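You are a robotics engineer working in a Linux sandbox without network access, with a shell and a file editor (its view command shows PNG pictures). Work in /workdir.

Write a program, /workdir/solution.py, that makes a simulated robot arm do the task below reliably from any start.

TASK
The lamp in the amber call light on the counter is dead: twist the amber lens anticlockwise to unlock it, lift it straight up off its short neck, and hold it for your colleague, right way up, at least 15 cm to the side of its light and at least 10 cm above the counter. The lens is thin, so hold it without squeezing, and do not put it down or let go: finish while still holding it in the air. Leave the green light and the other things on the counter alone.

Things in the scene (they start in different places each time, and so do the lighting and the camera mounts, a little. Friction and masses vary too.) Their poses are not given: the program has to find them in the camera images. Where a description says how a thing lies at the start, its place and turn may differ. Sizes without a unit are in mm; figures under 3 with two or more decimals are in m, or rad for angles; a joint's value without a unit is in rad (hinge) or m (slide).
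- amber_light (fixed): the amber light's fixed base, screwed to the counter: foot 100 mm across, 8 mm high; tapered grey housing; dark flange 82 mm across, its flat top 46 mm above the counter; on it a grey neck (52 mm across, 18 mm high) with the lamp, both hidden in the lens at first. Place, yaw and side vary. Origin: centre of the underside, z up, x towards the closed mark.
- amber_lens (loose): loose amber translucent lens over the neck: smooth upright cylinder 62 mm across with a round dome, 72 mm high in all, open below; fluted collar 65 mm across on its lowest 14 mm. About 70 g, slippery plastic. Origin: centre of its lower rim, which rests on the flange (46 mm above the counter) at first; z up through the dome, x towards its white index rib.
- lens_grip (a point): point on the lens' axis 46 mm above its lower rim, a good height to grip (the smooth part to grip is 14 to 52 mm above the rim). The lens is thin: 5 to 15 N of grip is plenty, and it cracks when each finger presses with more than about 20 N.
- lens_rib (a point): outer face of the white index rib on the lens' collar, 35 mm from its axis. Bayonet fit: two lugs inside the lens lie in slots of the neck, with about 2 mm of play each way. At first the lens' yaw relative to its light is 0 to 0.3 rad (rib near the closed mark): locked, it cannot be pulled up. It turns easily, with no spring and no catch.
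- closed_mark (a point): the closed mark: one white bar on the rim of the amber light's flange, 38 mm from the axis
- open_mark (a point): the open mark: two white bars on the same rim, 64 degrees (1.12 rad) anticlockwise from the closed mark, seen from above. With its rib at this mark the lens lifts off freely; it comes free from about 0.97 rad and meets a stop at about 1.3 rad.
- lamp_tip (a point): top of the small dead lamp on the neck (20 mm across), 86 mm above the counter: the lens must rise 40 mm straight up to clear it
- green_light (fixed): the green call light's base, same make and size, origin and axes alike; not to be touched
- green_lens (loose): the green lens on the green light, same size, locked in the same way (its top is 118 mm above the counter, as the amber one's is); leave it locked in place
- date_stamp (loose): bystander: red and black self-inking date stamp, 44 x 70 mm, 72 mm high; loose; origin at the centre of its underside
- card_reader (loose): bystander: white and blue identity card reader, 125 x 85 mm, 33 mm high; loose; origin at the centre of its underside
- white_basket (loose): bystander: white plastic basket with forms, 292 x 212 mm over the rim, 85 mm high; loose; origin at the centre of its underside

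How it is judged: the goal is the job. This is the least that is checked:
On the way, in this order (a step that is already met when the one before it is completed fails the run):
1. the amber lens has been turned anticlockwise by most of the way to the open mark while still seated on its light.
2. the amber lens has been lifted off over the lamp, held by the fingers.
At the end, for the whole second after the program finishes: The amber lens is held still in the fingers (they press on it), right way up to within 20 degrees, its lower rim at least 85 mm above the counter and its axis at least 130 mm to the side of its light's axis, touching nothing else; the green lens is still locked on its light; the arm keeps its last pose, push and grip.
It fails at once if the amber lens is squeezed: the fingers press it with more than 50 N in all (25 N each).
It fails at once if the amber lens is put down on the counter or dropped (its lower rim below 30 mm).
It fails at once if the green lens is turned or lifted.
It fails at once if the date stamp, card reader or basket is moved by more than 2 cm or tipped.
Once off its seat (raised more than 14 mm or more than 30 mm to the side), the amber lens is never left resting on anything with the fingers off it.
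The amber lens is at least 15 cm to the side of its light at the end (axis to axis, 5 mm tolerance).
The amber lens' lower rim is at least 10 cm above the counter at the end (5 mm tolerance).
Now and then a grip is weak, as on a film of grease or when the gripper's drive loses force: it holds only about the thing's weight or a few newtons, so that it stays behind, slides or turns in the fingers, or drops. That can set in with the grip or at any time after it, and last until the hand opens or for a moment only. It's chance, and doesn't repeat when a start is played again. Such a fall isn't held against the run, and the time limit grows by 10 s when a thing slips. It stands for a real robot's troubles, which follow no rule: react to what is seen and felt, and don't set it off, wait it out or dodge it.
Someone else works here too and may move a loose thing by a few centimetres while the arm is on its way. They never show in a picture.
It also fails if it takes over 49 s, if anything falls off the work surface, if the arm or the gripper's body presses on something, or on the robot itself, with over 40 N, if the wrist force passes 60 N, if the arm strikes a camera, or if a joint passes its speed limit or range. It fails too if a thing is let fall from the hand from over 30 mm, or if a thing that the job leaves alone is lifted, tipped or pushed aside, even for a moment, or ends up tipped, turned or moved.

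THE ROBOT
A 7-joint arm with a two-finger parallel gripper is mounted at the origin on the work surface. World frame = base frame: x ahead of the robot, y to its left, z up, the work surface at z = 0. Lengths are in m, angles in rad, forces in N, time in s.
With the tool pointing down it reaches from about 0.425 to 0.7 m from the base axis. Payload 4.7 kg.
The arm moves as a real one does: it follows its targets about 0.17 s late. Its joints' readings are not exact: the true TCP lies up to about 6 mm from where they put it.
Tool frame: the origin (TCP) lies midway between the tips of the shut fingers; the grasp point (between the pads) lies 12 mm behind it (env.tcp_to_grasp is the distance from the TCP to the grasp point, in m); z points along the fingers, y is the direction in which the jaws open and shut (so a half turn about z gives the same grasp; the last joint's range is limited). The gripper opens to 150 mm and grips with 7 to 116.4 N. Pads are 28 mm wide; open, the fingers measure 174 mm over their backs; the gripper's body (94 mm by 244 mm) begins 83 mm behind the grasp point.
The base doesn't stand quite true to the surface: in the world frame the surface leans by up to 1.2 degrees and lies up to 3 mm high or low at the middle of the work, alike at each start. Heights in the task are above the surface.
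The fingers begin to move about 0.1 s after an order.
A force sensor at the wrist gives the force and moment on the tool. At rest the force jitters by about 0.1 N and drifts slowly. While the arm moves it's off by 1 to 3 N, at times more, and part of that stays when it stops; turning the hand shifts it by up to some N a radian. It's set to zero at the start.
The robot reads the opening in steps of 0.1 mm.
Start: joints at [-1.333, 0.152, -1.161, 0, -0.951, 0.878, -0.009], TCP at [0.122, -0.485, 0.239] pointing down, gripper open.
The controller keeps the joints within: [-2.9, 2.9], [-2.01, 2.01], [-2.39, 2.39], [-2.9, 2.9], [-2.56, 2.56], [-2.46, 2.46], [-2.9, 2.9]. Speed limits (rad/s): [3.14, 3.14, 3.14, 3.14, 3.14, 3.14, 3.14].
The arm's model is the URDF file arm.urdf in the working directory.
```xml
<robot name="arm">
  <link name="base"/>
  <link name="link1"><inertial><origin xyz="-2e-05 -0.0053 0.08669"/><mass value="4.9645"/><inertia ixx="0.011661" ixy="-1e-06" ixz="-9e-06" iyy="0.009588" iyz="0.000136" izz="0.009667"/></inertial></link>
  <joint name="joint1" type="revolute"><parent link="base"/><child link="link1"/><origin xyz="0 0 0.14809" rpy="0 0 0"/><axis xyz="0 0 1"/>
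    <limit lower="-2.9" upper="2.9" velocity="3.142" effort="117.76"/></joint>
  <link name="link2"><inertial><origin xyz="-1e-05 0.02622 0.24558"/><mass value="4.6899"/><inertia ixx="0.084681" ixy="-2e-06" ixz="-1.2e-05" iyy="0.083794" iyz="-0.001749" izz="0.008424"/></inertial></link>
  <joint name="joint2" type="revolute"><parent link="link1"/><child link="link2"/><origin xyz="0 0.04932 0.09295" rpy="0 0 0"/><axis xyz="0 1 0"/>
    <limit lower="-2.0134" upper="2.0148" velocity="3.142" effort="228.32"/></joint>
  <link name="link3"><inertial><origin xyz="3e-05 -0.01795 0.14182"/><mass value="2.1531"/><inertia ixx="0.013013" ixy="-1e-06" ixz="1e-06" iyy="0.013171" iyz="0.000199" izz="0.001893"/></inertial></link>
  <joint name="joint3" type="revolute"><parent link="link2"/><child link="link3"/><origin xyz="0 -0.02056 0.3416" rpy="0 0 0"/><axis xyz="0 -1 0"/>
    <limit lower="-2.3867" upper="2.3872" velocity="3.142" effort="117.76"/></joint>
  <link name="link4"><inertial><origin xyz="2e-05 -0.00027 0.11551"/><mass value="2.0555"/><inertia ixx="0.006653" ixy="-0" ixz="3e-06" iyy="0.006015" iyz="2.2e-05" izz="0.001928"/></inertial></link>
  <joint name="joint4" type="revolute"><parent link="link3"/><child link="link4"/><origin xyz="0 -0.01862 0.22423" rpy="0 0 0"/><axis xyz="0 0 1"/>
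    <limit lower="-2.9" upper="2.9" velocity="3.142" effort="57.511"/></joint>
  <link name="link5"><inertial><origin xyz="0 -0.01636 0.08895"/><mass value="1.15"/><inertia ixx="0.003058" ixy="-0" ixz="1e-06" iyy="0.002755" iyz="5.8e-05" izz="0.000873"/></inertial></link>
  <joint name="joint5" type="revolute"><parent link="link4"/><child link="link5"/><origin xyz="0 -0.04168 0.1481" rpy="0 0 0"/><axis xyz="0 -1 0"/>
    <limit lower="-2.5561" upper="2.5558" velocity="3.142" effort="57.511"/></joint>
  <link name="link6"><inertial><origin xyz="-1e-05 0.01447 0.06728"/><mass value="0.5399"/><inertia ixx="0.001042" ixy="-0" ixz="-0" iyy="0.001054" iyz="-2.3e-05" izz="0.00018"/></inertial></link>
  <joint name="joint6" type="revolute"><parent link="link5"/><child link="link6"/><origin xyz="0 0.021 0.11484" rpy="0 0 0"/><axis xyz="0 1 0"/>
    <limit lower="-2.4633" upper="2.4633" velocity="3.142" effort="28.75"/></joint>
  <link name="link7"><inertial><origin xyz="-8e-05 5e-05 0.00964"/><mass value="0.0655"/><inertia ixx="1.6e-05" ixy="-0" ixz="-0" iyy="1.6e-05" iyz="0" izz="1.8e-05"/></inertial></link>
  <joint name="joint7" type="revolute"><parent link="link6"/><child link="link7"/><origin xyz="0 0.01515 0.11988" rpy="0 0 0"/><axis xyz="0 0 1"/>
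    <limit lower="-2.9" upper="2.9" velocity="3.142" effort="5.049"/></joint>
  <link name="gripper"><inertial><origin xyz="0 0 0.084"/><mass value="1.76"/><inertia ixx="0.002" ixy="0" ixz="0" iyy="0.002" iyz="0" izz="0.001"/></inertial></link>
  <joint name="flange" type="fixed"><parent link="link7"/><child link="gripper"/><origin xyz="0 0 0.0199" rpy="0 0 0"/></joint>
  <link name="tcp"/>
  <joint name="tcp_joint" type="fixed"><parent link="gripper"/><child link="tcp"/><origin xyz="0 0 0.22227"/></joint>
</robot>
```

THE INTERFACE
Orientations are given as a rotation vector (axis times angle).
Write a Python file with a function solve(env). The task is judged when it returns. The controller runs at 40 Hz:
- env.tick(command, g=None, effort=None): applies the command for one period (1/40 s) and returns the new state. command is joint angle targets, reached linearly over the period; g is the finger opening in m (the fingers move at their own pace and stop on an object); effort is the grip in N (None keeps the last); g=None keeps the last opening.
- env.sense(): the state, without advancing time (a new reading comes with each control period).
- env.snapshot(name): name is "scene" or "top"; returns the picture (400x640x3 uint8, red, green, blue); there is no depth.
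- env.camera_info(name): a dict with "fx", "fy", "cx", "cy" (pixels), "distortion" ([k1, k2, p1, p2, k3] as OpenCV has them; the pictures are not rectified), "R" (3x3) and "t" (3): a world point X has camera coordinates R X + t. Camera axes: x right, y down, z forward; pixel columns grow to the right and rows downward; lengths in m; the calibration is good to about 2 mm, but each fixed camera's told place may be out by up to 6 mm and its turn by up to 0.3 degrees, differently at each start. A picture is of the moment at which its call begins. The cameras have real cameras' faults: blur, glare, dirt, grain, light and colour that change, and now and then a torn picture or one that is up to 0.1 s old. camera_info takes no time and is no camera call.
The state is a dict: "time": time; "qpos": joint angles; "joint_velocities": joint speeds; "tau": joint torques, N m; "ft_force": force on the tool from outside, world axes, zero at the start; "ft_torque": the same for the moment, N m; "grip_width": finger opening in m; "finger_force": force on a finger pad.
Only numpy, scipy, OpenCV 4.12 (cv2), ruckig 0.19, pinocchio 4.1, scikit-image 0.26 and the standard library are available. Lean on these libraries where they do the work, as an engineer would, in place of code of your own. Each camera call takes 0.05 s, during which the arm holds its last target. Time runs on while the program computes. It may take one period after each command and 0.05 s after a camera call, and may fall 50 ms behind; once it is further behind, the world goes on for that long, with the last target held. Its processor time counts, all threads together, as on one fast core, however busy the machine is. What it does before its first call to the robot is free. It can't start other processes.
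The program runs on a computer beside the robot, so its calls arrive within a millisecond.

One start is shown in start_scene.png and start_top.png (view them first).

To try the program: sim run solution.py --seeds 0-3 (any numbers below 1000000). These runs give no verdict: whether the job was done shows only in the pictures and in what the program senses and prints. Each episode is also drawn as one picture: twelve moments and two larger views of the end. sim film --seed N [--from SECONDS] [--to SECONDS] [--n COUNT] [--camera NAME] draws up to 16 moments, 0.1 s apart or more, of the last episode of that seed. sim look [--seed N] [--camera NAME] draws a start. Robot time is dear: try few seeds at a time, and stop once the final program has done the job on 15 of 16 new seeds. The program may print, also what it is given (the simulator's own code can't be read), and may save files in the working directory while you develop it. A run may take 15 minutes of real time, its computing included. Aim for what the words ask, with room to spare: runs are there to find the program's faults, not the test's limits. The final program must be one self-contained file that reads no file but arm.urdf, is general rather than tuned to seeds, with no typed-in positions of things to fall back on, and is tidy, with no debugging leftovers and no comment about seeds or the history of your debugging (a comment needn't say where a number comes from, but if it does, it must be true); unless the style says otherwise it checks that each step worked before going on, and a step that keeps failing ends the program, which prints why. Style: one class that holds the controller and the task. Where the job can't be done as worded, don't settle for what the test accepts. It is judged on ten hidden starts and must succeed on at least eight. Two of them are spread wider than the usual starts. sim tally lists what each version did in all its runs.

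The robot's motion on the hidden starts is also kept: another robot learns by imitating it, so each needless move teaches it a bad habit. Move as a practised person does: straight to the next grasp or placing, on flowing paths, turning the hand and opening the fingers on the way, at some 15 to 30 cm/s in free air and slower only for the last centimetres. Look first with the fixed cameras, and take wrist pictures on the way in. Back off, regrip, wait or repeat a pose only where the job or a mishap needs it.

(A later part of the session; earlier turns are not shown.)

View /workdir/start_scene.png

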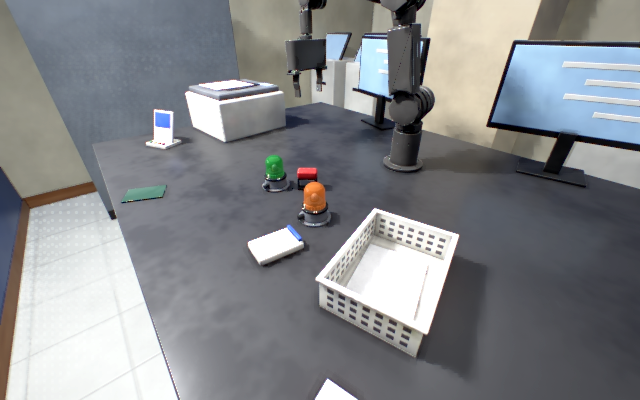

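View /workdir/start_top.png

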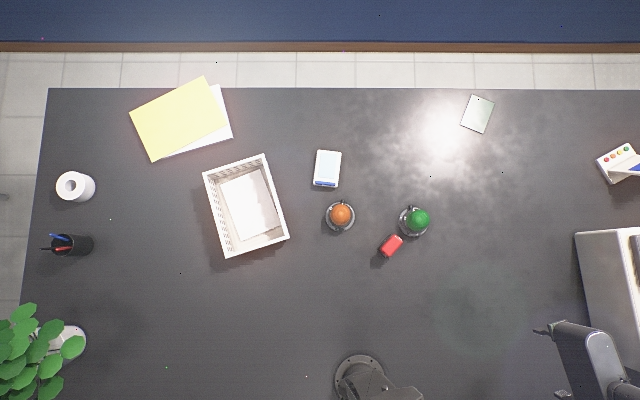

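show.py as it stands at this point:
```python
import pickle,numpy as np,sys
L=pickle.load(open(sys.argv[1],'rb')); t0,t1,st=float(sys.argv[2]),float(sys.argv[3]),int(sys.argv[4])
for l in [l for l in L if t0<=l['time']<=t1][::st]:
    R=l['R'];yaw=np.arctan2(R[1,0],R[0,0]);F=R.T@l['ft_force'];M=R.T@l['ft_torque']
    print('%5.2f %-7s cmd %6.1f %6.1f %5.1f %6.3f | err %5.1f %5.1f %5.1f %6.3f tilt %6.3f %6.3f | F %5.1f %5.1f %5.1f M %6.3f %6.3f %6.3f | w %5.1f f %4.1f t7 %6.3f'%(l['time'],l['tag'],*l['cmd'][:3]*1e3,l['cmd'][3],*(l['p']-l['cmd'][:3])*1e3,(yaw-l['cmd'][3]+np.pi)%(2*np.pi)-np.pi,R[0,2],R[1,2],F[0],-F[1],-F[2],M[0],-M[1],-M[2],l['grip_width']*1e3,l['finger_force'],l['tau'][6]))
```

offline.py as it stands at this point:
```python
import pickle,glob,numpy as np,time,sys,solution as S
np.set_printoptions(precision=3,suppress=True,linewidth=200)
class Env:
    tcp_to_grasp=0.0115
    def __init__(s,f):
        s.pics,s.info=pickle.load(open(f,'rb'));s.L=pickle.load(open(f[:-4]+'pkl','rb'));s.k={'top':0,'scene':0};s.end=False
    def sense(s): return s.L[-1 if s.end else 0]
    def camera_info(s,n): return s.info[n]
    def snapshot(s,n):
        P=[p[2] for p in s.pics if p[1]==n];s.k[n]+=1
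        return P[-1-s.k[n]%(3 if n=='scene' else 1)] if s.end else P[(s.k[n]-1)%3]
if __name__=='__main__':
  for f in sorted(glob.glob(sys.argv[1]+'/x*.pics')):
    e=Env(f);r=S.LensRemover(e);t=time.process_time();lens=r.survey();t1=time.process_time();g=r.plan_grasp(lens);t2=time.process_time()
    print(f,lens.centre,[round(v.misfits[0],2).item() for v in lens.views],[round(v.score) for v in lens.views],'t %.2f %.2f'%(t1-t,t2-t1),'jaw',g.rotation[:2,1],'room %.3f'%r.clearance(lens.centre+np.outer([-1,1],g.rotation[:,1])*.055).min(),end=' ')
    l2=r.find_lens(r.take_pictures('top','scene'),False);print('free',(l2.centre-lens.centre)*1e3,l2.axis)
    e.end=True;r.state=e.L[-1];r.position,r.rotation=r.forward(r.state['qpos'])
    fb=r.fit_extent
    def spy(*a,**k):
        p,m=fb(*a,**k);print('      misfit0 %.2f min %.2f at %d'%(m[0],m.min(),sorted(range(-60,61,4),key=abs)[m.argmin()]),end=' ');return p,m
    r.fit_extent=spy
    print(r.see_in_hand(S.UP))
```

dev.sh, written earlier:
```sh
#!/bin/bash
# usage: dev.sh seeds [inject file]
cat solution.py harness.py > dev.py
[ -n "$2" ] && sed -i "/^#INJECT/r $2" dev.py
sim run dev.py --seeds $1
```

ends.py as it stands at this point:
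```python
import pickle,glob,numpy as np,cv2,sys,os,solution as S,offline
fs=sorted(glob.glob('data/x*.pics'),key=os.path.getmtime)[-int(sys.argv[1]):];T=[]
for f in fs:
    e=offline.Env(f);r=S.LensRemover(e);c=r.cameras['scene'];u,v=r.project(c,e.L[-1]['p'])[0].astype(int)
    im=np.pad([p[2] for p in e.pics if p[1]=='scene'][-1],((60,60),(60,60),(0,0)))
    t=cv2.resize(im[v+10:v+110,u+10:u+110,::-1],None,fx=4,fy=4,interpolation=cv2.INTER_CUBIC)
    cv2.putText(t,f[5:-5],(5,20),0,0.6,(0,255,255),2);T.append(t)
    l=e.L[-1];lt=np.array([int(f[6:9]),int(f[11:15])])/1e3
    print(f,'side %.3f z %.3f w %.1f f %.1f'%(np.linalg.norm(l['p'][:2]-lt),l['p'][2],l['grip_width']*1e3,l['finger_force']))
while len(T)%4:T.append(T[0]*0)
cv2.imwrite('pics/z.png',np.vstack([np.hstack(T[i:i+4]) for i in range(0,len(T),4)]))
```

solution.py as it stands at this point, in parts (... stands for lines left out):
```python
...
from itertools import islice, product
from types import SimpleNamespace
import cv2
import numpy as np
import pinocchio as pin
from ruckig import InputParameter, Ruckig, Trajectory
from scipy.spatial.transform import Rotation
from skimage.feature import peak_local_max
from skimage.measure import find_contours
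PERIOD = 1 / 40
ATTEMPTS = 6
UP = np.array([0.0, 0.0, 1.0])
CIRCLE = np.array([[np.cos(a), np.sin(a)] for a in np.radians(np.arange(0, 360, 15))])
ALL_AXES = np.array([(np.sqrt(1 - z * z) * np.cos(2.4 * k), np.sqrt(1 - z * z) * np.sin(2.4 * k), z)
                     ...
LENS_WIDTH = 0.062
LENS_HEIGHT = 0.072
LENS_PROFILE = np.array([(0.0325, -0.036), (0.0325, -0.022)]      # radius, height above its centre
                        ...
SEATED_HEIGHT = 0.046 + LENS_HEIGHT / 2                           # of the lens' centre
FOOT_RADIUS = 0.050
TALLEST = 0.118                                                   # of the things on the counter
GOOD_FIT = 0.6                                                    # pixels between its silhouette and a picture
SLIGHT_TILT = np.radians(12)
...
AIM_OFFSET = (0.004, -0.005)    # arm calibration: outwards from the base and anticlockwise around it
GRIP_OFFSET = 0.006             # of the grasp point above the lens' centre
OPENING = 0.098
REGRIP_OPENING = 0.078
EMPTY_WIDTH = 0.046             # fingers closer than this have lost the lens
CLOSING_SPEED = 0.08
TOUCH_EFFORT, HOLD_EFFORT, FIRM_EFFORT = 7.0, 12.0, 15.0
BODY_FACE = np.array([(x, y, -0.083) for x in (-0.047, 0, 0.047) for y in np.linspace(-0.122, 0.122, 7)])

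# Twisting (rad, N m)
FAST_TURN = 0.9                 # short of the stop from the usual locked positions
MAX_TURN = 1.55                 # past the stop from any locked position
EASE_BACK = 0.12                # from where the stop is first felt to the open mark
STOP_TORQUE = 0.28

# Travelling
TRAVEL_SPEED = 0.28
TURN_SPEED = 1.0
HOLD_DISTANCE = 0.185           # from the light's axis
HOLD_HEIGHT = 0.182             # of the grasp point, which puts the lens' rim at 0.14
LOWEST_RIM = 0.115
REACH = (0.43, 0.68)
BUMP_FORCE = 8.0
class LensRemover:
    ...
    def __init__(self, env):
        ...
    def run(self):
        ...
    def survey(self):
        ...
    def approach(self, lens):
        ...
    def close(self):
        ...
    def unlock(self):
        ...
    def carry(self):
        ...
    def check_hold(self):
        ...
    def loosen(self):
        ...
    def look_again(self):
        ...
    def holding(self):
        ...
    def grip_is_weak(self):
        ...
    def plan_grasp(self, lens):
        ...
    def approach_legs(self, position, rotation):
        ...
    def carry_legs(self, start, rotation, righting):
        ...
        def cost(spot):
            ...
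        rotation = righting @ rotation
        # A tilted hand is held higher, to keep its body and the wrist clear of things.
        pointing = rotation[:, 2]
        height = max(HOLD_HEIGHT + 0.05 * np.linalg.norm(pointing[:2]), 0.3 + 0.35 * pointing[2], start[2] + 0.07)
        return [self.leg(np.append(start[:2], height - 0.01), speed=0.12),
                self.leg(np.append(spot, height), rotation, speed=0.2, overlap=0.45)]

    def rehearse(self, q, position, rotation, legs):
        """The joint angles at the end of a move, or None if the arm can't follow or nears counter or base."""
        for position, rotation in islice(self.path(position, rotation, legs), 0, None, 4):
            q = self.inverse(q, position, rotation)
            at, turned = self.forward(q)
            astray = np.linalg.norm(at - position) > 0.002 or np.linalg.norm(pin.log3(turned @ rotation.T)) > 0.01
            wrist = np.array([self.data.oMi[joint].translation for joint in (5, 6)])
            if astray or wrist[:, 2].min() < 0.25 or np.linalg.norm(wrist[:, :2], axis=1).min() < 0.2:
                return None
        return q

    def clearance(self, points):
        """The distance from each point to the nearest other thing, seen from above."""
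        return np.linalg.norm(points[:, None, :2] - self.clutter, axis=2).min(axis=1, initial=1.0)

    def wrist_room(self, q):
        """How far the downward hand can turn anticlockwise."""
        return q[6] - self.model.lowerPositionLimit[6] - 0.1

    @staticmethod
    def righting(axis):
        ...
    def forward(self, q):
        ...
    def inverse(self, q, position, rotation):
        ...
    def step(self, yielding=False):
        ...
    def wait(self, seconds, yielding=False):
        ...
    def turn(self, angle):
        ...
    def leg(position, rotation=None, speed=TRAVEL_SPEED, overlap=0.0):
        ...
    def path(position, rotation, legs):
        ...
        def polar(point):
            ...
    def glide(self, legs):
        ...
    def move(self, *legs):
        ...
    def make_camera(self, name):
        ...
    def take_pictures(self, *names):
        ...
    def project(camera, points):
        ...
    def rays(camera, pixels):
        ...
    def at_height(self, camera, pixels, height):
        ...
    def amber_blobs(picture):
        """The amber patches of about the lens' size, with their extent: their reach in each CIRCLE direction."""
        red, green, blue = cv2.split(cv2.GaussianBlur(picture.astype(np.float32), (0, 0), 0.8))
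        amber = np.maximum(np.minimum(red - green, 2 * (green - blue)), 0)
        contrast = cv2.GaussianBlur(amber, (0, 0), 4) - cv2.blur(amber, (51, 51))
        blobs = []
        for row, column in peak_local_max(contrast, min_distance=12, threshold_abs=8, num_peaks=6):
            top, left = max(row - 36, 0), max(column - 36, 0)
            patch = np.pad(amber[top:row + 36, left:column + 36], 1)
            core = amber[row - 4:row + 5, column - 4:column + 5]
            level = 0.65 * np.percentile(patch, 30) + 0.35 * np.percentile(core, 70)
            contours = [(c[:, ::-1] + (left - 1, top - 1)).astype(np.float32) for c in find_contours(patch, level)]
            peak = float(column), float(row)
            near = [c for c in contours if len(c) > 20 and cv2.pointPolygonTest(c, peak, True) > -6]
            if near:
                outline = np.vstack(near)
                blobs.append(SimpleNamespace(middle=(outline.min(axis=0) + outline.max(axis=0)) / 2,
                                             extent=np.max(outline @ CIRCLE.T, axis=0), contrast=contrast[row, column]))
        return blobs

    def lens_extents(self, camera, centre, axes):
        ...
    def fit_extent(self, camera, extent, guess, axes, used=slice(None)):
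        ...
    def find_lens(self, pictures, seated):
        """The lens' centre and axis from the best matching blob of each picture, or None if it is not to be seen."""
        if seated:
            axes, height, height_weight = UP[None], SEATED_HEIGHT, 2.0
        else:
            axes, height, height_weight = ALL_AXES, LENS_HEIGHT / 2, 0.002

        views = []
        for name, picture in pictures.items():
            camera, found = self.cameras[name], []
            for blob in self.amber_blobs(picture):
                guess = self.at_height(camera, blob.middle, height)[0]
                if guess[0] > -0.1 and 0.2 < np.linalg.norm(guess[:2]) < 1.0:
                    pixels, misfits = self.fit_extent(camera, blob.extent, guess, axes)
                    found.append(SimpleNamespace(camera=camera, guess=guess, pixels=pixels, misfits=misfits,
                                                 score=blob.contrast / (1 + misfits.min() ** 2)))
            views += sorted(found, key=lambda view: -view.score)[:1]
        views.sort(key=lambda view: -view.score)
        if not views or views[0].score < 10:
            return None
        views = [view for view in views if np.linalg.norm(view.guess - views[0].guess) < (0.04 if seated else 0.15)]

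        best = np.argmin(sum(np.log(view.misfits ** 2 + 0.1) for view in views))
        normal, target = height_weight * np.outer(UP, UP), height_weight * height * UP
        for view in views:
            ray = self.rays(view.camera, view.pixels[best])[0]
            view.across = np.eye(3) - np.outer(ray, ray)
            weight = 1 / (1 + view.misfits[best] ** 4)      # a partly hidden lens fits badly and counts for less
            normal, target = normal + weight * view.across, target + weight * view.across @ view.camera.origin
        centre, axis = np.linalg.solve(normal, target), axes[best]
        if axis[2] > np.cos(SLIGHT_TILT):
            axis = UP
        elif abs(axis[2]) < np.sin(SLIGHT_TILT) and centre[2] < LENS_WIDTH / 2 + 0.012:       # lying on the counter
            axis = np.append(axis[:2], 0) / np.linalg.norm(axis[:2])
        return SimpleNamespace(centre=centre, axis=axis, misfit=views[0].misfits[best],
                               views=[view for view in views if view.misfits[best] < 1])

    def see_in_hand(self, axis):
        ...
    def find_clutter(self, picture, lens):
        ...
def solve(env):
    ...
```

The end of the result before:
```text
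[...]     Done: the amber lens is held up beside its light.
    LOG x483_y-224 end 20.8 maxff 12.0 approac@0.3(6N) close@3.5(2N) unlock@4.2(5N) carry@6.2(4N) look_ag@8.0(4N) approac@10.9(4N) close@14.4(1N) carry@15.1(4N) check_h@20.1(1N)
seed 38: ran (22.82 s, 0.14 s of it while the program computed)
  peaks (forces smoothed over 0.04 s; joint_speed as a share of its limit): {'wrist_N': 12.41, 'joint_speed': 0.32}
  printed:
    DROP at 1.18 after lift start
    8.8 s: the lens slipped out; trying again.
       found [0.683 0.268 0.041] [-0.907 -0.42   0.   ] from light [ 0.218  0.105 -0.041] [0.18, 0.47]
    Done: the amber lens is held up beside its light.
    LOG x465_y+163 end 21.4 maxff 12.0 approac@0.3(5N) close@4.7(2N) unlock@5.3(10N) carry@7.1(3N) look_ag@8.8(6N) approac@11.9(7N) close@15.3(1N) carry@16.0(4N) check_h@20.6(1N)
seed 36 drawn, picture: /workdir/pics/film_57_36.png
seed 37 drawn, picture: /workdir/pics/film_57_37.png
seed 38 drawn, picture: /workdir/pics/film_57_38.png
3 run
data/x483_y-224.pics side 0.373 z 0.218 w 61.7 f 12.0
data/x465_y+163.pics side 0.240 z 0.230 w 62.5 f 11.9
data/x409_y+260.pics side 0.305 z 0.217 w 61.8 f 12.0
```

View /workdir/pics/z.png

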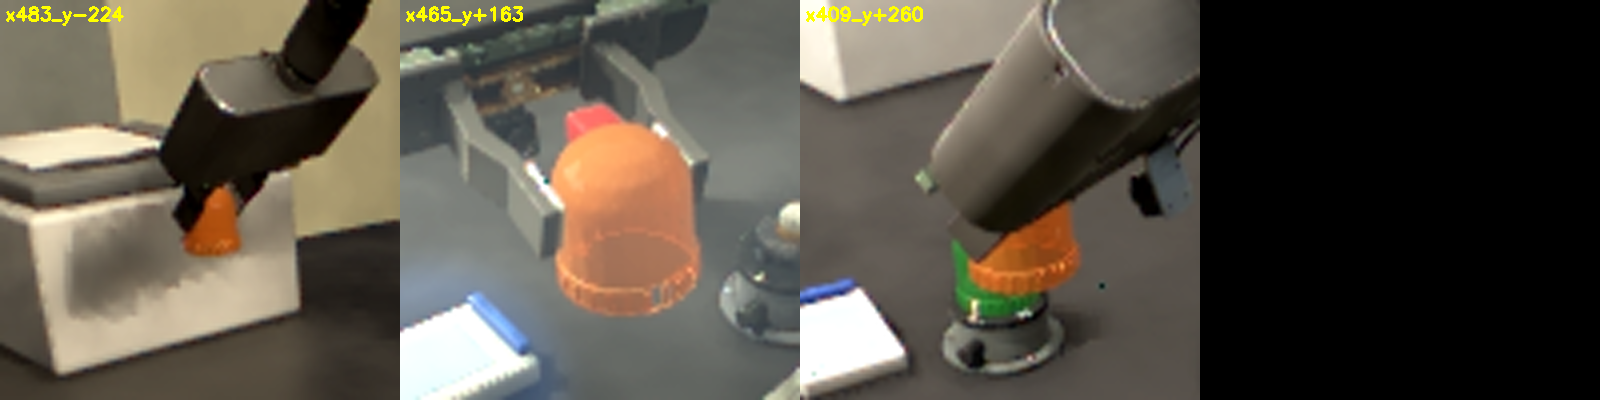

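```bash
cd /workdir; python3 show.py data/x409_y+260.pkl 6.9 9.4 4; python3 - <<'E'
import pickle
L=pickle.load(open('data/x409_y+260.pkl','rb'));print([(l['time'],l['tag'],round(l['finger_force'],1),l['grip_width']) for l in L if l['finger_force']>12.6])
E
mv data/x* drop/; cat > inj_flip.py <<'E'
def _inject(s,tag,g,e):
    if tag=='check_hold' and not hasattr(s,'t0'): s.t0=s.log[-1]['time']
    if hasattr(s,'t0') and s.log[-1]['time']<s.t0+0.3: g=0.066
    return g,e
def _patch(r):
    la=r.look_again
    def f():
        l=la(); print('   found',l.centre,l.axis); l.axis=ALL_AXES[-1]; r.check_hold=lambda:r.wait(0.5); return l
    r.look_again=f
E
./dev.sh 25-25 inj_flip.py; ls -t pics | head -1; cp pics/$(ls -t pics | head -1) pics/z.png
```

View /workdir/pics/z.png

```text
 6.92 unlock  cmd  414.8  258.2  86.9  2.833 | err  -0.4  -0.3   0.0 -0.133 tilt -0.001 -0.001 | F   0.6   0.3   3.3 M -0.042 -0.115 -0.020 | w  61.6 f 12.0 t7 -0.191
 7.02 unlock  cmd  414.8  258.2  86.9  2.885 | err  -0.2  -0.6   0.0 -0.104 tilt -0.001 -0.001 | F   1.2  -0.5   2.4 M -0.082  0.003 -0.151 | w  62.0 f 12.0 t7 -0.393
 7.12 unlock  cmd  414.8  258.2  86.9  2.935 | err   0.7  -1.0   0.0 -0.091 tilt  0.000  0.000 | F  -0.6  -0.1   2.8 M -0.094  0.068 -0.113 | w  62.6 f 12.0 t7 -0.290
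 7.22 unlock  cmd  414.8  258.2  86.9  2.985 | err   1.2  -1.5   0.1 -0.087 tilt  0.000  0.000 | F  -0.3  -1.1   2.4 M -0.267  0.069 -0.090 | w  62.8 f 12.0 t7 -0.256
 7.32 unlock  cmd  414.8  258.2  86.9  3.035 | err   1.1  -1.6   0.0 -0.086 tilt  0.000  0.000 | F  -0.3  -0.6   2.9 M -0.145  0.028 -0.061 | w  63.0 f 12.0 t7 -0.192
 7.42 unlock  cmd  414.8  258.2  86.9  3.085 | err   1.1  -1.6   0.0 -0.085 tilt  0.000  0.000 | F  -1.1  -0.6   3.0 M -0.108  0.027 -0.012 | w  63.0 f 12.0 t7 -0.207
 7.52 unlock  cmd  414.8  258.2  86.9  3.135 | err   1.1  -1.6   0.0 -0.083 tilt  0.000  0.000 | F  -0.6  -1.1   2.3 M -0.204  0.022 -0.010 | w  61.6 f 12.0 t7 -0.162
 7.62 unlock  cmd  414.8  258.2  86.9 -3.099 | err   1.1  -1.6   0.0 -0.084 tilt  0.000  0.000 | F  -0.6  -0.7   2.6 M -0.130  0.110 -0.009 | w  61.6 f 12.0 t7 -0.173
 7.72 unlock  cmd  414.8  258.2  86.9 -3.049 | err   1.2  -1.6   0.1 -0.085 tilt  0.000  0.000 | F  -0.8  -0.6   3.2 M -0.156  0.132 -0.023 | w  61.6 f 12.0 t7 -0.154
 7.82 unlock  cmd  414.8  258.2  86.9 -2.999 | err   1.2  -1.5   0.1 -0.085 tilt  0.000  0.000 | F  -0.9  -1.5   3.4 M -0.265  0.118 -0.025 | w  61.6 f 12.0 t7 -0.193
 7.92 unlock  cmd  414.8  258.3  86.9 -2.949 | err   1.6  -1.4   0.1 -0.085 tilt  0.001  0.001 | F  -1.0  -0.7   2.9 M -0.207  0.079 -0.100 | w  61.7 f 12.0 t7 -0.291
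 8.02 unlock  cmd  414.8  258.3  86.9 -2.899 | err   1.5  -1.3   0.1 -0.086 tilt  0.001  0.001 | F  -0.3  -1.1   2.1 M -0.287  0.074 -0.158 | w  61.9 f 12.0 t7 -0.368
 8.12 loosen  cmd  414.8  258.3  86.9 -2.899 | err   1.4  -1.3   0.1 -0.040 tilt  0.001  0.001 | F  -1.5  -1.5   2.7 M -0.376  0.058 -0.139 | w  62.4 f 12.0 t7 -0.346
 8.22 loosen  cmd  414.8  258.3  86.9 -2.899 | err   1.4  -1.6   0.0 -0.015 tilt  0.001  0.001 | F  -0.8  -0.2   2.4 M -0.023  0.070 -0.001 | w  73.9 f  0.0 t7 -0.173
 8.32 close   cmd  414.8  258.3  86.9 -2.899 | err   1.5  -1.7   0.0 -0.008 tilt  0.001  0.001 | F  -1.1   0.4   2.6 M -0.002  0.066 -0.025 | w  77.5 f  0.0 t7 -0.113
 8.42 close   cmd  414.8  258.3  86.9 -2.899 | err   1.6  -1.7   0.1 -0.006 tilt  0.001  0.001 | F  -0.9   0.3   2.8 M  0.011  0.063 -0.003 | w  75.0 f  0.0 t7 -0.177
 8.52 close   cmd  414.8  258.3  86.9 -2.899 | err   1.5  -1.7   0.0 -0.005 tilt  0.001  0.000 | F  -0.7   0.1   2.9 M  0.006  0.039  0.018 | w  67.5 f  0.0 t7 -0.178
 8.62 close   cmd  414.8  258.3  86.9 -2.899 | err   1.1  -1.0   0.1 -0.004 tilt  0.001  0.001 | F  -0.4  -1.5   3.6 M -0.082  0.031 -0.002 | w  62.8 f 12.0 t7 -0.201
 8.72 unlock  cmd  414.8  258.3  86.9 -2.896 | err   0.9  -0.6   0.1 -0.005 tilt  0.001  0.001 | F  -0.6   0.1   3.0 M  0.079  0.083  0.001 | w  62.8 f 12.0 t7 -0.203
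 8.82 unlock  cmd  414.8  258.3  86.9 -2.861 | err   0.7  -0.2   0.1 -0.036 tilt  0.001  0.001 | F  -0.8  -0.0   3.4 M  0.105  0.139 -0.022 | w  62.8 f 12.0 t7 -0.212
 8.92 unlock  cmd  414.8  258.3  86.9 -2.786 | err   0.8   0.1   0.2 -0.089 tilt  0.002  0.001 | F  -2.1   1.6   2.5 M  0.223  0.360 -0.096 | w  62.8 f 12.0 t7 -0.278
 9.02 unlock  cmd  414.8  258.3  86.9 -2.736 | err   0.6  -0.0   0.1 -0.092 tilt  0.001  0.001 | F  -1.1   0.1   3.5 M  0.008  0.014 -0.862 | w  62.9 f 12.0 t7 -1.190
 9.12 unlock  cmd  414.8  258.3  86.9 -2.838 | err   0.1  -0.3   0.1  0.059 tilt -0.000 -0.000 | F  -0.9  -0.4   3.5 M -0.054  0.021 -0.785 | w  63.0 f 12.0 t7 -1.094
 9.22 unlock  cmd  414.8  258.3  86.9 -2.939 | err   0.0  -0.3   0.1  0.134 tilt -0.000 -0.000 | F  -0.2   0.8   3.4 M  0.073  0.082  0.004 | w  63.0 f 12.0 t7  0.189
 9.32 carry   cmd  414.8  258.3  87.0 -2.964 | err   0.3   0.2  -0.1  0.089 tilt  0.001  0.000 | F   0.1  -0.2   2.9 M  0.032  0.050  0.001 | w  63.0 f 12.0 t7  0.184
[(5.8917, 'unlock', 15.5, 0.061605)]
seed 25: stopped at 22.31 s: the arm or the gripper's body pressed on something with over 40 N (22.31 s, 0.19 s of it while the program computed)
  peaks (forces smoothed over 0.04 s; joint_speed as a share of its limit): {'wrist_N': 38.93, 'joint_speed': 0.53}
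  printed:
    5.3 s: the grip went weak in the twist; trying again.
    10.3 s: the lens slipped out; trying again.
       found [0.432 0.217 0.021] [ 0.083  0.005 -0.997]
seed 25 drawn, picture: /workdir/pics/film_58_25.png
1 run
film_58_25.png
```

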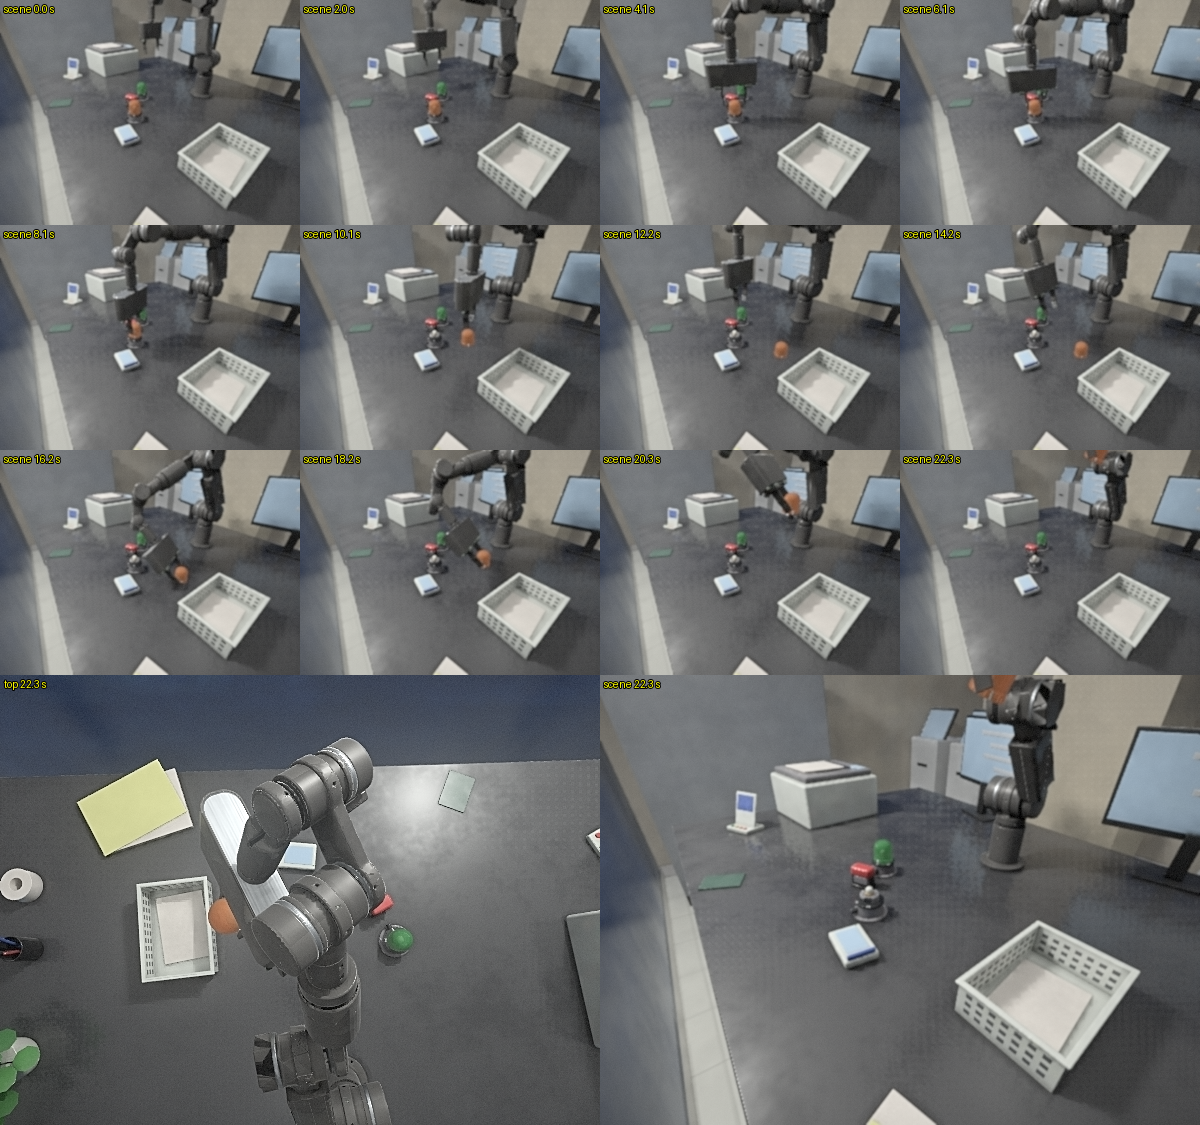

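```bash
cd /workdir; ls data | grep x; python3 - <<'E'
import offline,solution as S,numpy as np,cv2
np.set_printoptions(precision=2,suppress=True)
e=offline.Env('drop/x582_y+003.pics');r=S.LensRemover(e);l=r.survey();print([v.misfits for v in l.views])
im=[p[2] for p in e.pics if p[1]=='scene'][-1];c=r.cameras['scene']
for b in r.amber_blobs(im)[:1]:
    g=r.at_height(c,b.middle,.036)[0];p,m=r.fit_extent(c,b.extent,g,S.ALL_AXES);print(b.contrast,g,m[0],m[-1],m.min(),S.ALL_AXES[m.argmin()])
    u,v=b.middle.astype(int);cv2.imwrite('pics/z.png',cv2.resize(im[v-30:v+30,u-30:u+30,::-1],None,fx=8,fy=8,interpolation=cv2.INTER_CUBIC))
E
```

```text
[array([0.57]), array([0.31])]
24.712955 [0.43 0.12 0.04] 1.7178346252540377 1.4659026395217198 1.1320034084899122 [-0.1  -0.38 -0.92]
```

```bash
cd /workdir; python3 - <<'E'
import offline,solution as S,numpy as np,cv2
e=offline.Env('drop/x582_y+003.pics');r=S.LensRemover(e)
im=[p[2] for p in e.pics if p[1]=='scene'][-1]
b=r.amber_blobs(im)[0];u,v=b.middle.astype(int)
P=im[v-30:v+30,u-30:u+30];R,G,B=cv2.split(cv2.GaussianBlur(P.astype(np.float32),(0,0),.8))
print(P[20:45:3,30], P[0,0],P[55,30])
maps=[np.minimum(R-G,2*(G-B)),R-B,R-G]
f=lambda m:cv2.cvtColor(cv2.normalize(m,None,0,255,cv2.NORM_MINMAX).astype(np.uint8),cv2.COLOR_GRAY2BGR)
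cv2.imwrite('pics/z.png',cv2.resize(np.hstack([P[...,::-1]]+[f(np.maximum(maps[0],0))]+[f(m) for m in maps[1:]]),None,fx=6,fy=6,interpolation=cv2.INTER_CUBIC))
E
```

View /workdir/pics/z.png

```text
[[128  74  53]
 [141  81  59]
 [137  81  64]
 [118  71  61]
 [101  61  56]
 [ 86  56  54]
 [ 88  60  56]
 [ 90  62  57]
 [ 87  61  57]] [41 40 45] [64 66 75]
```

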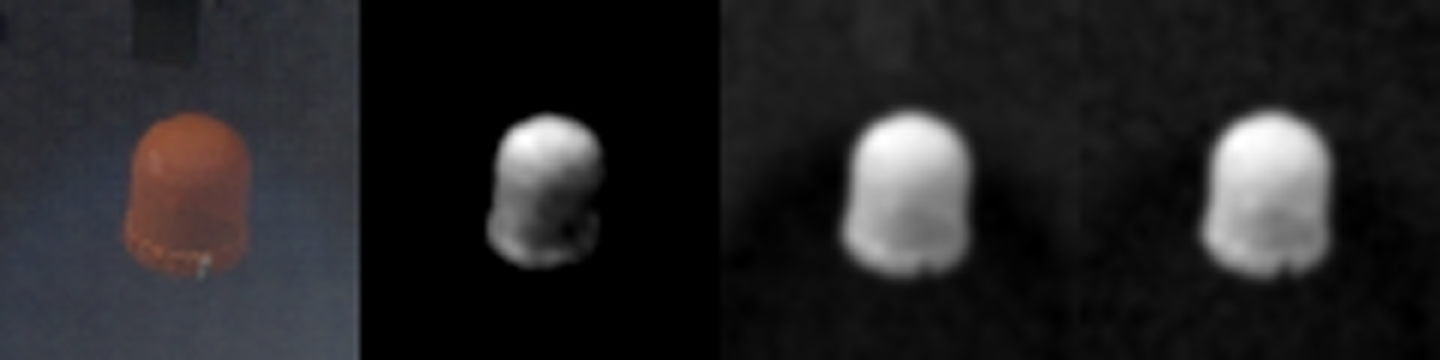

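```bash
cd /workdir; python3 - <<'E'
s=open('solution.py').read()
s=s.replace('''        red, green, blue = cv2.split(cv2.GaussianBlur(picture.astype(np.float32), (0, 0), 0.8))
        amber = np.maximum(np.minimum(red - green, 2 * (green - blue)), 0)
''','''        # Colours are taken relative to their surroundings, which removes the tint of the light and of glare.
        surroundings = cv2.medianBlur(cv2.resize(picture, None, fx=0.25, fy=0.25, interpolation=cv2.INTER_AREA), 21)
        colours = cv2.GaussianBlur(picture.astype(np.float32), (0, 0), 0.8)
        red, green, blue = cv2.split(colours - cv2.resize(surroundings, picture.shape[1::-1]))
        amber = np.maximum(np.minimum(red - green, 2 * (green - blue)), 0)
''')
open('v_new.py','w').write(s)
open('v_new3.py','w').write(s.replace('2 * (green - blue)','3 * (green - blue)'))
open('v_new4.py','w').write(s.replace('2 * (green - blue)','4 * (green - blue)'))
E
cat > cmp.py <<'E'
import offline,numpy as np,glob,importlib,sys
np.set_printoptions(precision=2,suppress=True,linewidth=220)
fs=sorted(glob.glob('old/x*.pics')+glob.glob('drop/x*.pics')+glob.glob('misc/x*.pics')+glob.glob('tilt/x*.pics')+glob.glob('data/x*.pics'))
E=[offline.Env(f) for f in fs]
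for name in sys.argv[1:]:
    S=importlib.import_module(name);M=[];ratio=[];H=[];free=[];fall=[];sc=[]
    for f,e in zip(fs,E):
        e.end=False;e.k={'top':0,'scene':0};r=S.LensRemover(e);P=r.take_pictures('top','scene');r.survey();m=[]
        for n in P:
            c=r.cameras[n];o=[]
            for b in r.amber_blobs(P[n]):
                g=r.at_height(c,b.middle,.082)[0]
                if g[0]>-.1 and .2<np.linalg.norm(g[:2])<1:
                    mm=r.fit_extent(c,b.extent,g,S.UP[None])[1][0];o.append((np.linalg.norm(g-r.light)<.03,b.contrast/(1+mm**2),mm))
            t=max(o);m.append(t[2]);sc.append(t[1]);ratio.append(max([x[1] for x in o if not x[0]]+[0])/t[1])
        M.append(m);free.append(r.find_lens(P,False).axis[2])
        tops=[i for i,p in enumerate(e.pics[:-1]) if p[1]=='top']
        if len(tops)>4:
            P={n:np.median([p[2] for p in e.pics[tops[-3]:tops[-3]+6] if p[1]==n],0).astype(np.uint8) for n in P};l=r.find_lens(P,False);fall.append((round(l.centre[2]*1e3),round(l.axis[2],1).item(),max(v.misfits.min().round(2).item() for v in l.views)))
        e.end=True;r.state=e.L[-1];r.position,r.rotation=r.forward(r.state['qpos']);s=r.see_in_hand(S.UP);H.append(-1 if s is None else round(np.degrees(np.arccos(s.axis[2]))))
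    M=np.array(M);print(name,'misfit med',np.median(M,0),'worst',np.sort(M,0)[-4:].T,'rival',np.sort(ratio)[-4:],'score',np.sort(sc)[:4],'free',np.sort(free)[:3]);print('   hand',[(f,h) for f,h in zip(fs,H) if h]);print('   fall',fall)
    e=offline.Env('drop/x582_y+003.pics');r=S.LensRemover(e);im=[p[2] for p in e.pics if p[1]=='scene'][-1];c=r.cameras['scene'];b=r.amber_blobs(im)[0];m=r.fit_extent(c,b.extent,r.at_height(c,b.middle,.036)[0],S.ALL_AXES)[1];print('   glare',m[0],m[-1],m.min())
E
python3 cmp.py solution v_new v_new3 v_new4
```

```text
solution misfit med [0.15 0.24] worst [[0.26 0.42 0.57 1.44]
 [0.5  0.75 2.23 2.23]] rival [0.12 0.52 0.52 1.  ] score [ 5.32  5.32  7.4  23.6 ] free [-1.   -1.    0.97]
   hand [('drop/x466_y+163.pics', -1), ('drop/x483_y-225.pics', -1), ('drop/x582_y+003.pics', -1), ('tilt/x483_y+113.pics', 20)]
   fall [(34, 0.0, 0.23), (32, 0.0, 0.21), (41, 0.0, 0.47), (41, 0.0, 0.75), (31, 0.0, 0.13), (33, -1.0, 0.14), (26, 0.0, 0.15), (31, 0.0, 0.23), (40, 1.0, 0.41), (28, 0.0, 0.11), (33, 1.0, 0.18), (31, 0.0, 0.14), (83, 1.0, 0.44)]
   glare 1.716414614831497 1.464409746410409 1.1307589202771111
v_new misfit med [0.17 0.23] worst [[0.27 0.41 0.5  1.55]
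 [0.5  0.73 2.04 2.04]] rival [0.   0.01 0.01 0.01] score [ 7.56  7.79  7.79 23.67] free [-1.   -1.    0.94]
   hand [('drop/x466_y+163.pics', -1), ('drop/x483_y-225.pics', -1), ('drop/x582_y+003.pics', -1), ('tilt/x483_y+113.pics', 20)]
   fall [(33, 0.0, 0.25), (33, 0.0, 0.18), (42, 0.0, 0.62), (41, 0.0, 0.66), (30, 0.0, 0.11), (32, -1.0, 0.15), (26, 0.0, 0.15), (30, 0.0, 0.53), (39, 1.0, 0.37), (28, 0.0, 0.13), (34, 1.0, 0.17), (31, 0.0, 0.15), (83, 1.0, 0.44)]
   glare 0.6580000078984194 0.7321901831809879 0.48492772836780285
v_new3 misfit med [0.16 0.24] worst [[0.27 0.27 0.4  1.39]
 [0.5  0.61 1.87 1.87]] rival [0.05 0.1  0.25 0.25] score [ 9.34  9.97  9.97 26.71] free [-1.   -1.    0.93]
   hand [('drop/x466_y+163.pics', -1), ('drop/x483_y-225.pics', -1), ('drop/x582_y+003.pics', -1), ('tilt/x483_y+113.pics', 20)]
   fall [(33, 0.0, 0.22), (32, 0.0, 0.18), (42, 0.0, 0.42), (41, 0.0, 0.53), (30, 0.0, 0.1), (33, -1.0, 0.13), (26, 0.0, 0.16), (31, 0.0, 0.27), (39, 1.0, 0.3), (28, 0.0, 0.12), (34, 1.0, 0.17), (31, 0.0, 0.14), (83, 1.0, 0.44)]
   glare 0.33878753545749646 0.7499288401674192 0.2956681660361898
v_new4 misfit med [0.16 0.24] worst [[0.26 0.27 0.39 1.29]
 [0.54 1.68 1.68 1.75]] rival [0.08 0.14 0.26 0.26] score [10.38 10.49 12.   12.  ] free [-1.   -1.    0.94]
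   hand [('drop/x466_y+163.pics', -1), ('drop/x483_y-225.pics', -1), ('drop/x582_y+003.pics', -1), ('tilt/x483_y+113.pics', 20)]
   fall [(33, 0.0, 0.22), (33, 0.0, 0.18), (42, 0.0, 0.35), (41, 0.0, 0.47), (30, 0.0, 0.11), (33, -1.0, 0.13), (26, 0.0, 0.16), (31, 0.0, 0.21), (39, 1.0, 0.31), (28, 0.0, 0.11), (34, 1.0, 0.17), (31, 0.0, 0.14), (83, 1.0, 0.44)]
   glare 0.26797419667260153 0.7400692732794887 0.2442245413100546
```

```bash
cd /workdir; cp v_new3.py solution.py; rm v_new*.py; cat > worst.py <<'E'
import offline,numpy as np,glob,cv2,solution as S
np.set_printoptions(precision=3,suppress=True)
T=[]
for f in sorted(glob.glob('*/x*.pics')):
    e=offline.Env(f);r=S.LensRemover(e);P=r.take_pictures('top','scene');l=r.survey();fr=r.find_lens(P,False)
    if len(l.views)<2 or max(v.misfits[0] for v in l.views)>.55 or fr.axis[2]<1:
        print(f,l.centre,[v.misfits for v in l.views],fr.axis,fr.centre);t=[]
        for n,c in r.cameras.items():
            u,v=r.project(c,l.centre)[0].astype(int);t.append(cv2.resize(P[n][v-30:v+30,u-30:u+30,::-1],None,fx=5,fy=5,interpolation=cv2.INTER_CUBIC))
        T.append(np.vstack(t))
cv2.imwrite('pics/z.png',np.hstack(T))
E
python3 worst.py
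```

View /workdir/pics/z.png

```text
drop/x457_y-135.pics [ 0.457 -0.135  0.081] [array([0.184])] [0.213 0.31  0.927] [ 0.46  -0.138  0.08 ]
drop/x465_y+163.pics [0.465 0.163 0.082] [array([0.189])] [ 0.083  0.005 -0.997] [0.465 0.161 0.079]
drop/x466_y+163.pics [0.465 0.163 0.082] [array([0.189])] [ 0.083  0.005 -0.997] [0.465 0.161 0.079]
drop/x513_y+233.pics [0.512 0.232 0.082] [array([0.23]), array([0.194])] [-0.145 -0.174  0.974] [0.511 0.23  0.079]
old/x611_y+169.pics [0.61  0.169 0.085] [array([0.143]), array([0.595])] [0. 0. 1.] [0.61  0.169 0.084]
```

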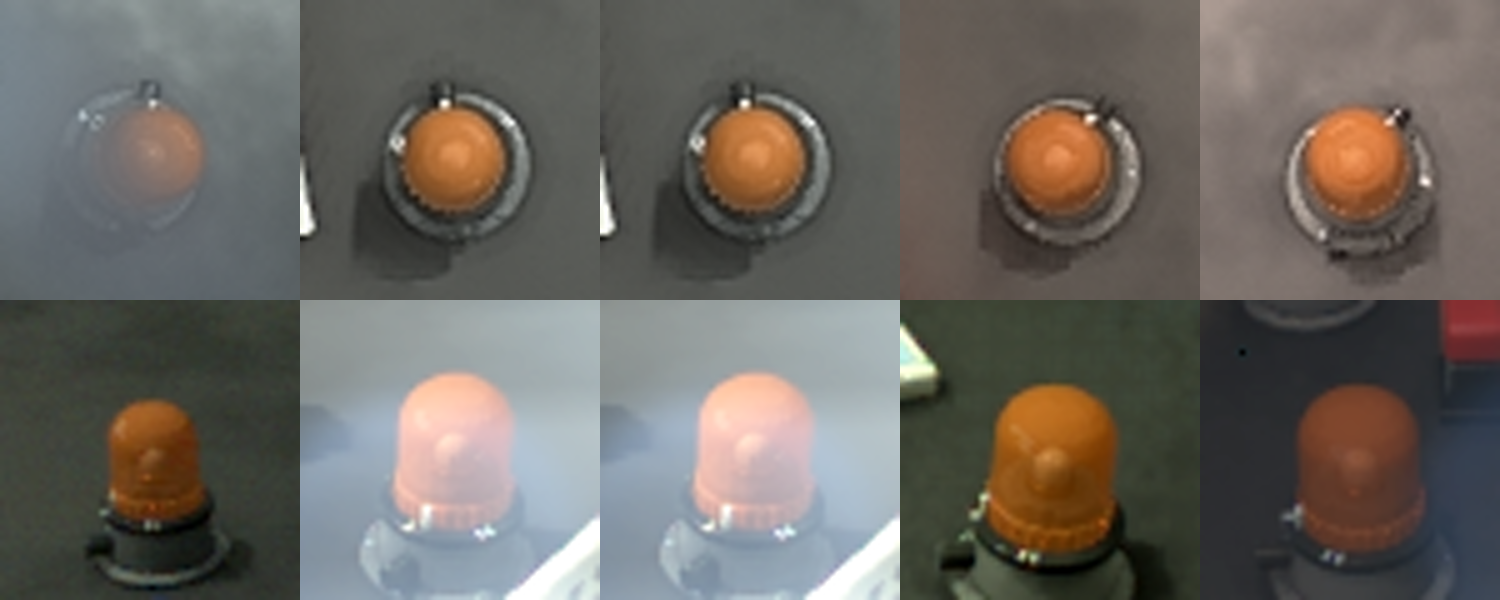

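```bash
cd /workdir; python3 - <<'E'
s=open('solution.py').read()
def rep(a,b,new):
    global s
    i=s.index(a); j=s.index(b,i); s=s[:i]+new+s[j:]
s=s.replace("        best = np.argmin(sum(np.log(view.misfits ** 2 + 0.1) for view in views))\n","        # Where the pictures leave it open, the more upright pose is the likelier.\n        best = np.argmin(sum(np.log(view.misfits ** 2 + 0.1) for view in views) - 0.3 * axes[:, 2])\n")
rep('    def rehearse','    def clearance','''    def rehearse(self, q, position, rotation, legs):
        """The joint angles at the end of a move, or None if the arm cannot make it with room to spare."""
        for position, rotation in islice(self.path(position, rotation, legs), 0, None, 4):
            q = self.inverse(q, position, rotation)
            at, turned = self.forward(q)
            base, shoulder, elbow, *wrist = (self.data.oMi[joint].translation for joint in (1, 2, 3, 5, 6))
            links = np.linspace([base, shoulder, elbow], [shoulder, elbow, wrist[0]], 6).reshape(-1, 3)
            beyond_hand = np.maximum(np.abs((links - at) @ turned - HAND_CENTRE) - HAND_HALF_SIZE, 0)
            astray = np.linalg.norm(at - position) > 0.002 or np.linalg.norm(pin.log3(turned @ rotation.T)) > 0.01
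            cramped = any(joint[2] < 0.25 or np.linalg.norm(joint[:2]) < 0.2 for joint in wrist)
            if astray or cramped or np.linalg.norm(beyond_hand, axis=1).min() < 0.1:
                return None
        return q

''')
s=s.replace("\n\n# Twisting","\nHAND_CENTRE, HAND_HALF_SIZE = (0.0, 0.0, -0.085), (0.08, 0.122, 0.125)      # a box around the hand and the lens\n\n# Twisting")
open('solution.py','w').write(s)
E
python3 cmp.py solution; python3 - <<'E'
import offline,solution as S,numpy as np,time,glob
from types import SimpleNamespace as N
e=offline.Env('old/x556_y+062.pics');r=S.LensRemover(e);r.clutter=np.zeros((0,2))
for rad in (0.3,0.34,0.38,0.45,0.6,0.7,0.75,0.78):
    o=[]
    for a in (-0.9,-0.5,0,0.5,0.9):
        c=np.array([rad*np.cos(a),rad*np.sin(a),0.082]);r.light=c
        try: g=r.plan_grasp(N(centre=c,axis=S.UP)); o.append('%.2f'%np.linalg.norm(S.pin.log3(g.rotation@r.rotation.T)))
        except RuntimeError: o.append('X')
    print(rad,*o)
r.locked=False;r.light=np.array([.55,0.3,.082])
for rad in (0.3,0.38,0.5,0.62,0.72,0.8):
    o=[];t=time.process_time()
    for ax in [np.array([np.cos(a),np.sin(a),0]) for a in np.radians(np.arange(0,360,45))]+[S.ALL_AXES[-1],S.ALL_AXES[-5],S.ALL_AXES[-20]]:
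        try:
            g=r.plan_grasp(N(centre=np.array([rad*.95,-rad*.31,0.031]),axis=ax)); o.append('%3d'%np.degrees(np.arccos(-(g.righting@g.rotation)[2,2])))
        except RuntimeError: o.append('  X')
    print(rad,*o,'%.2f s'%((time.process_time()-t)/11))
E
./dev.sh 25-25 inj_flip.py; cp pics/$(ls -t pics | head -1) pics/z.png
```

View /workdir/pics/z.png

```text
solution misfit med [0.16 0.24] worst [[0.27 0.27 0.4  1.39]
 [0.5  0.61 1.87 1.87]] rival [0.05 0.1  0.25 0.25] score [ 9.34  9.97  9.97 26.71] free [0.93 0.97 1.  ]
   hand [('drop/x466_y+163.pics', -1), ('drop/x483_y-225.pics', -1), ('drop/x582_y+003.pics', -1), ('tilt/x483_y+113.pics', 20)]
   fall [(33, 0.0, 0.22), (32, 0.0, 0.18), (42, 0.0, 0.42), (41, 0.0, 0.53), (30, 0.0, 0.1), (33, -1.0, 0.13), (26, 0.0, 0.16), (31, 0.0, 0.27), (39, 1.0, 0.3), (28, 0.0, 0.12), (34, 1.0, 0.17), (31, 0.0, 0.14), (83, 1.0, 0.44)]
   glare 0.33878753545749646 0.7499288401674192 0.2956681660361898
0.3 0.02 0.02 0.02 0.02 0.02
0.34 0.02 0.02 0.02 0.02 0.02
0.38 0.02 0.02 0.02 0.02 0.02
0.45 0.02 0.02 0.02 0.02 0.02
0.6 0.02 0.02 0.02 0.02 0.02
0.7 0.02 0.02 0.02 0.02 0.02
0.75 0.02 0.02 0.02 0.02 0.02
0.78 0.18 0.35 0.87 1.05 1.92
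0.3  45  45  45   X   X  45  45  45   X   X   X 0.78 s
0.38  45  45  45  74  74  45  45  45   X   X   X 0.94 s
0.5  59  45  45  59  59  45  45  59 134 124 125 0.19 s
0.62  74  59  45  45  45  45  45  74 134 124 125 0.12 s
0.72 124   X  45  45  45  45  74 125 134 124 125 0.19 s
0.8 124   X  45  45  45  45   X 125 134 124 125 0.21 s
seed 25: ran (26.93 s, 0.91 s of it while the program computed)
  peaks (forces smoothed over 0.04 s; joint_speed as a share of its limit): {'wrist_N': 12.34, 'joint_speed': 0.51}
  printed:
    9.8 s: the lens slipped out; trying again.
       found [0.412 0.138 0.033] [0. 0. 1.]
    Done: the amber lens is held up beside its light.
    LOG x580_y+003 end 25.5 maxff 13.8 approac@0.3(6N) close@4.5(0N) unlock@5.2(9N) carry@7.2(10N) check_h@9.4(2N) look_ag@9.8(3N) approac@13.5(6N) close@16.3(2N) carry@17.0(6N) <lambda@25.1(1N)
seed 25 drawn, picture: /workdir/pics/film_59_25.png
1 run
```

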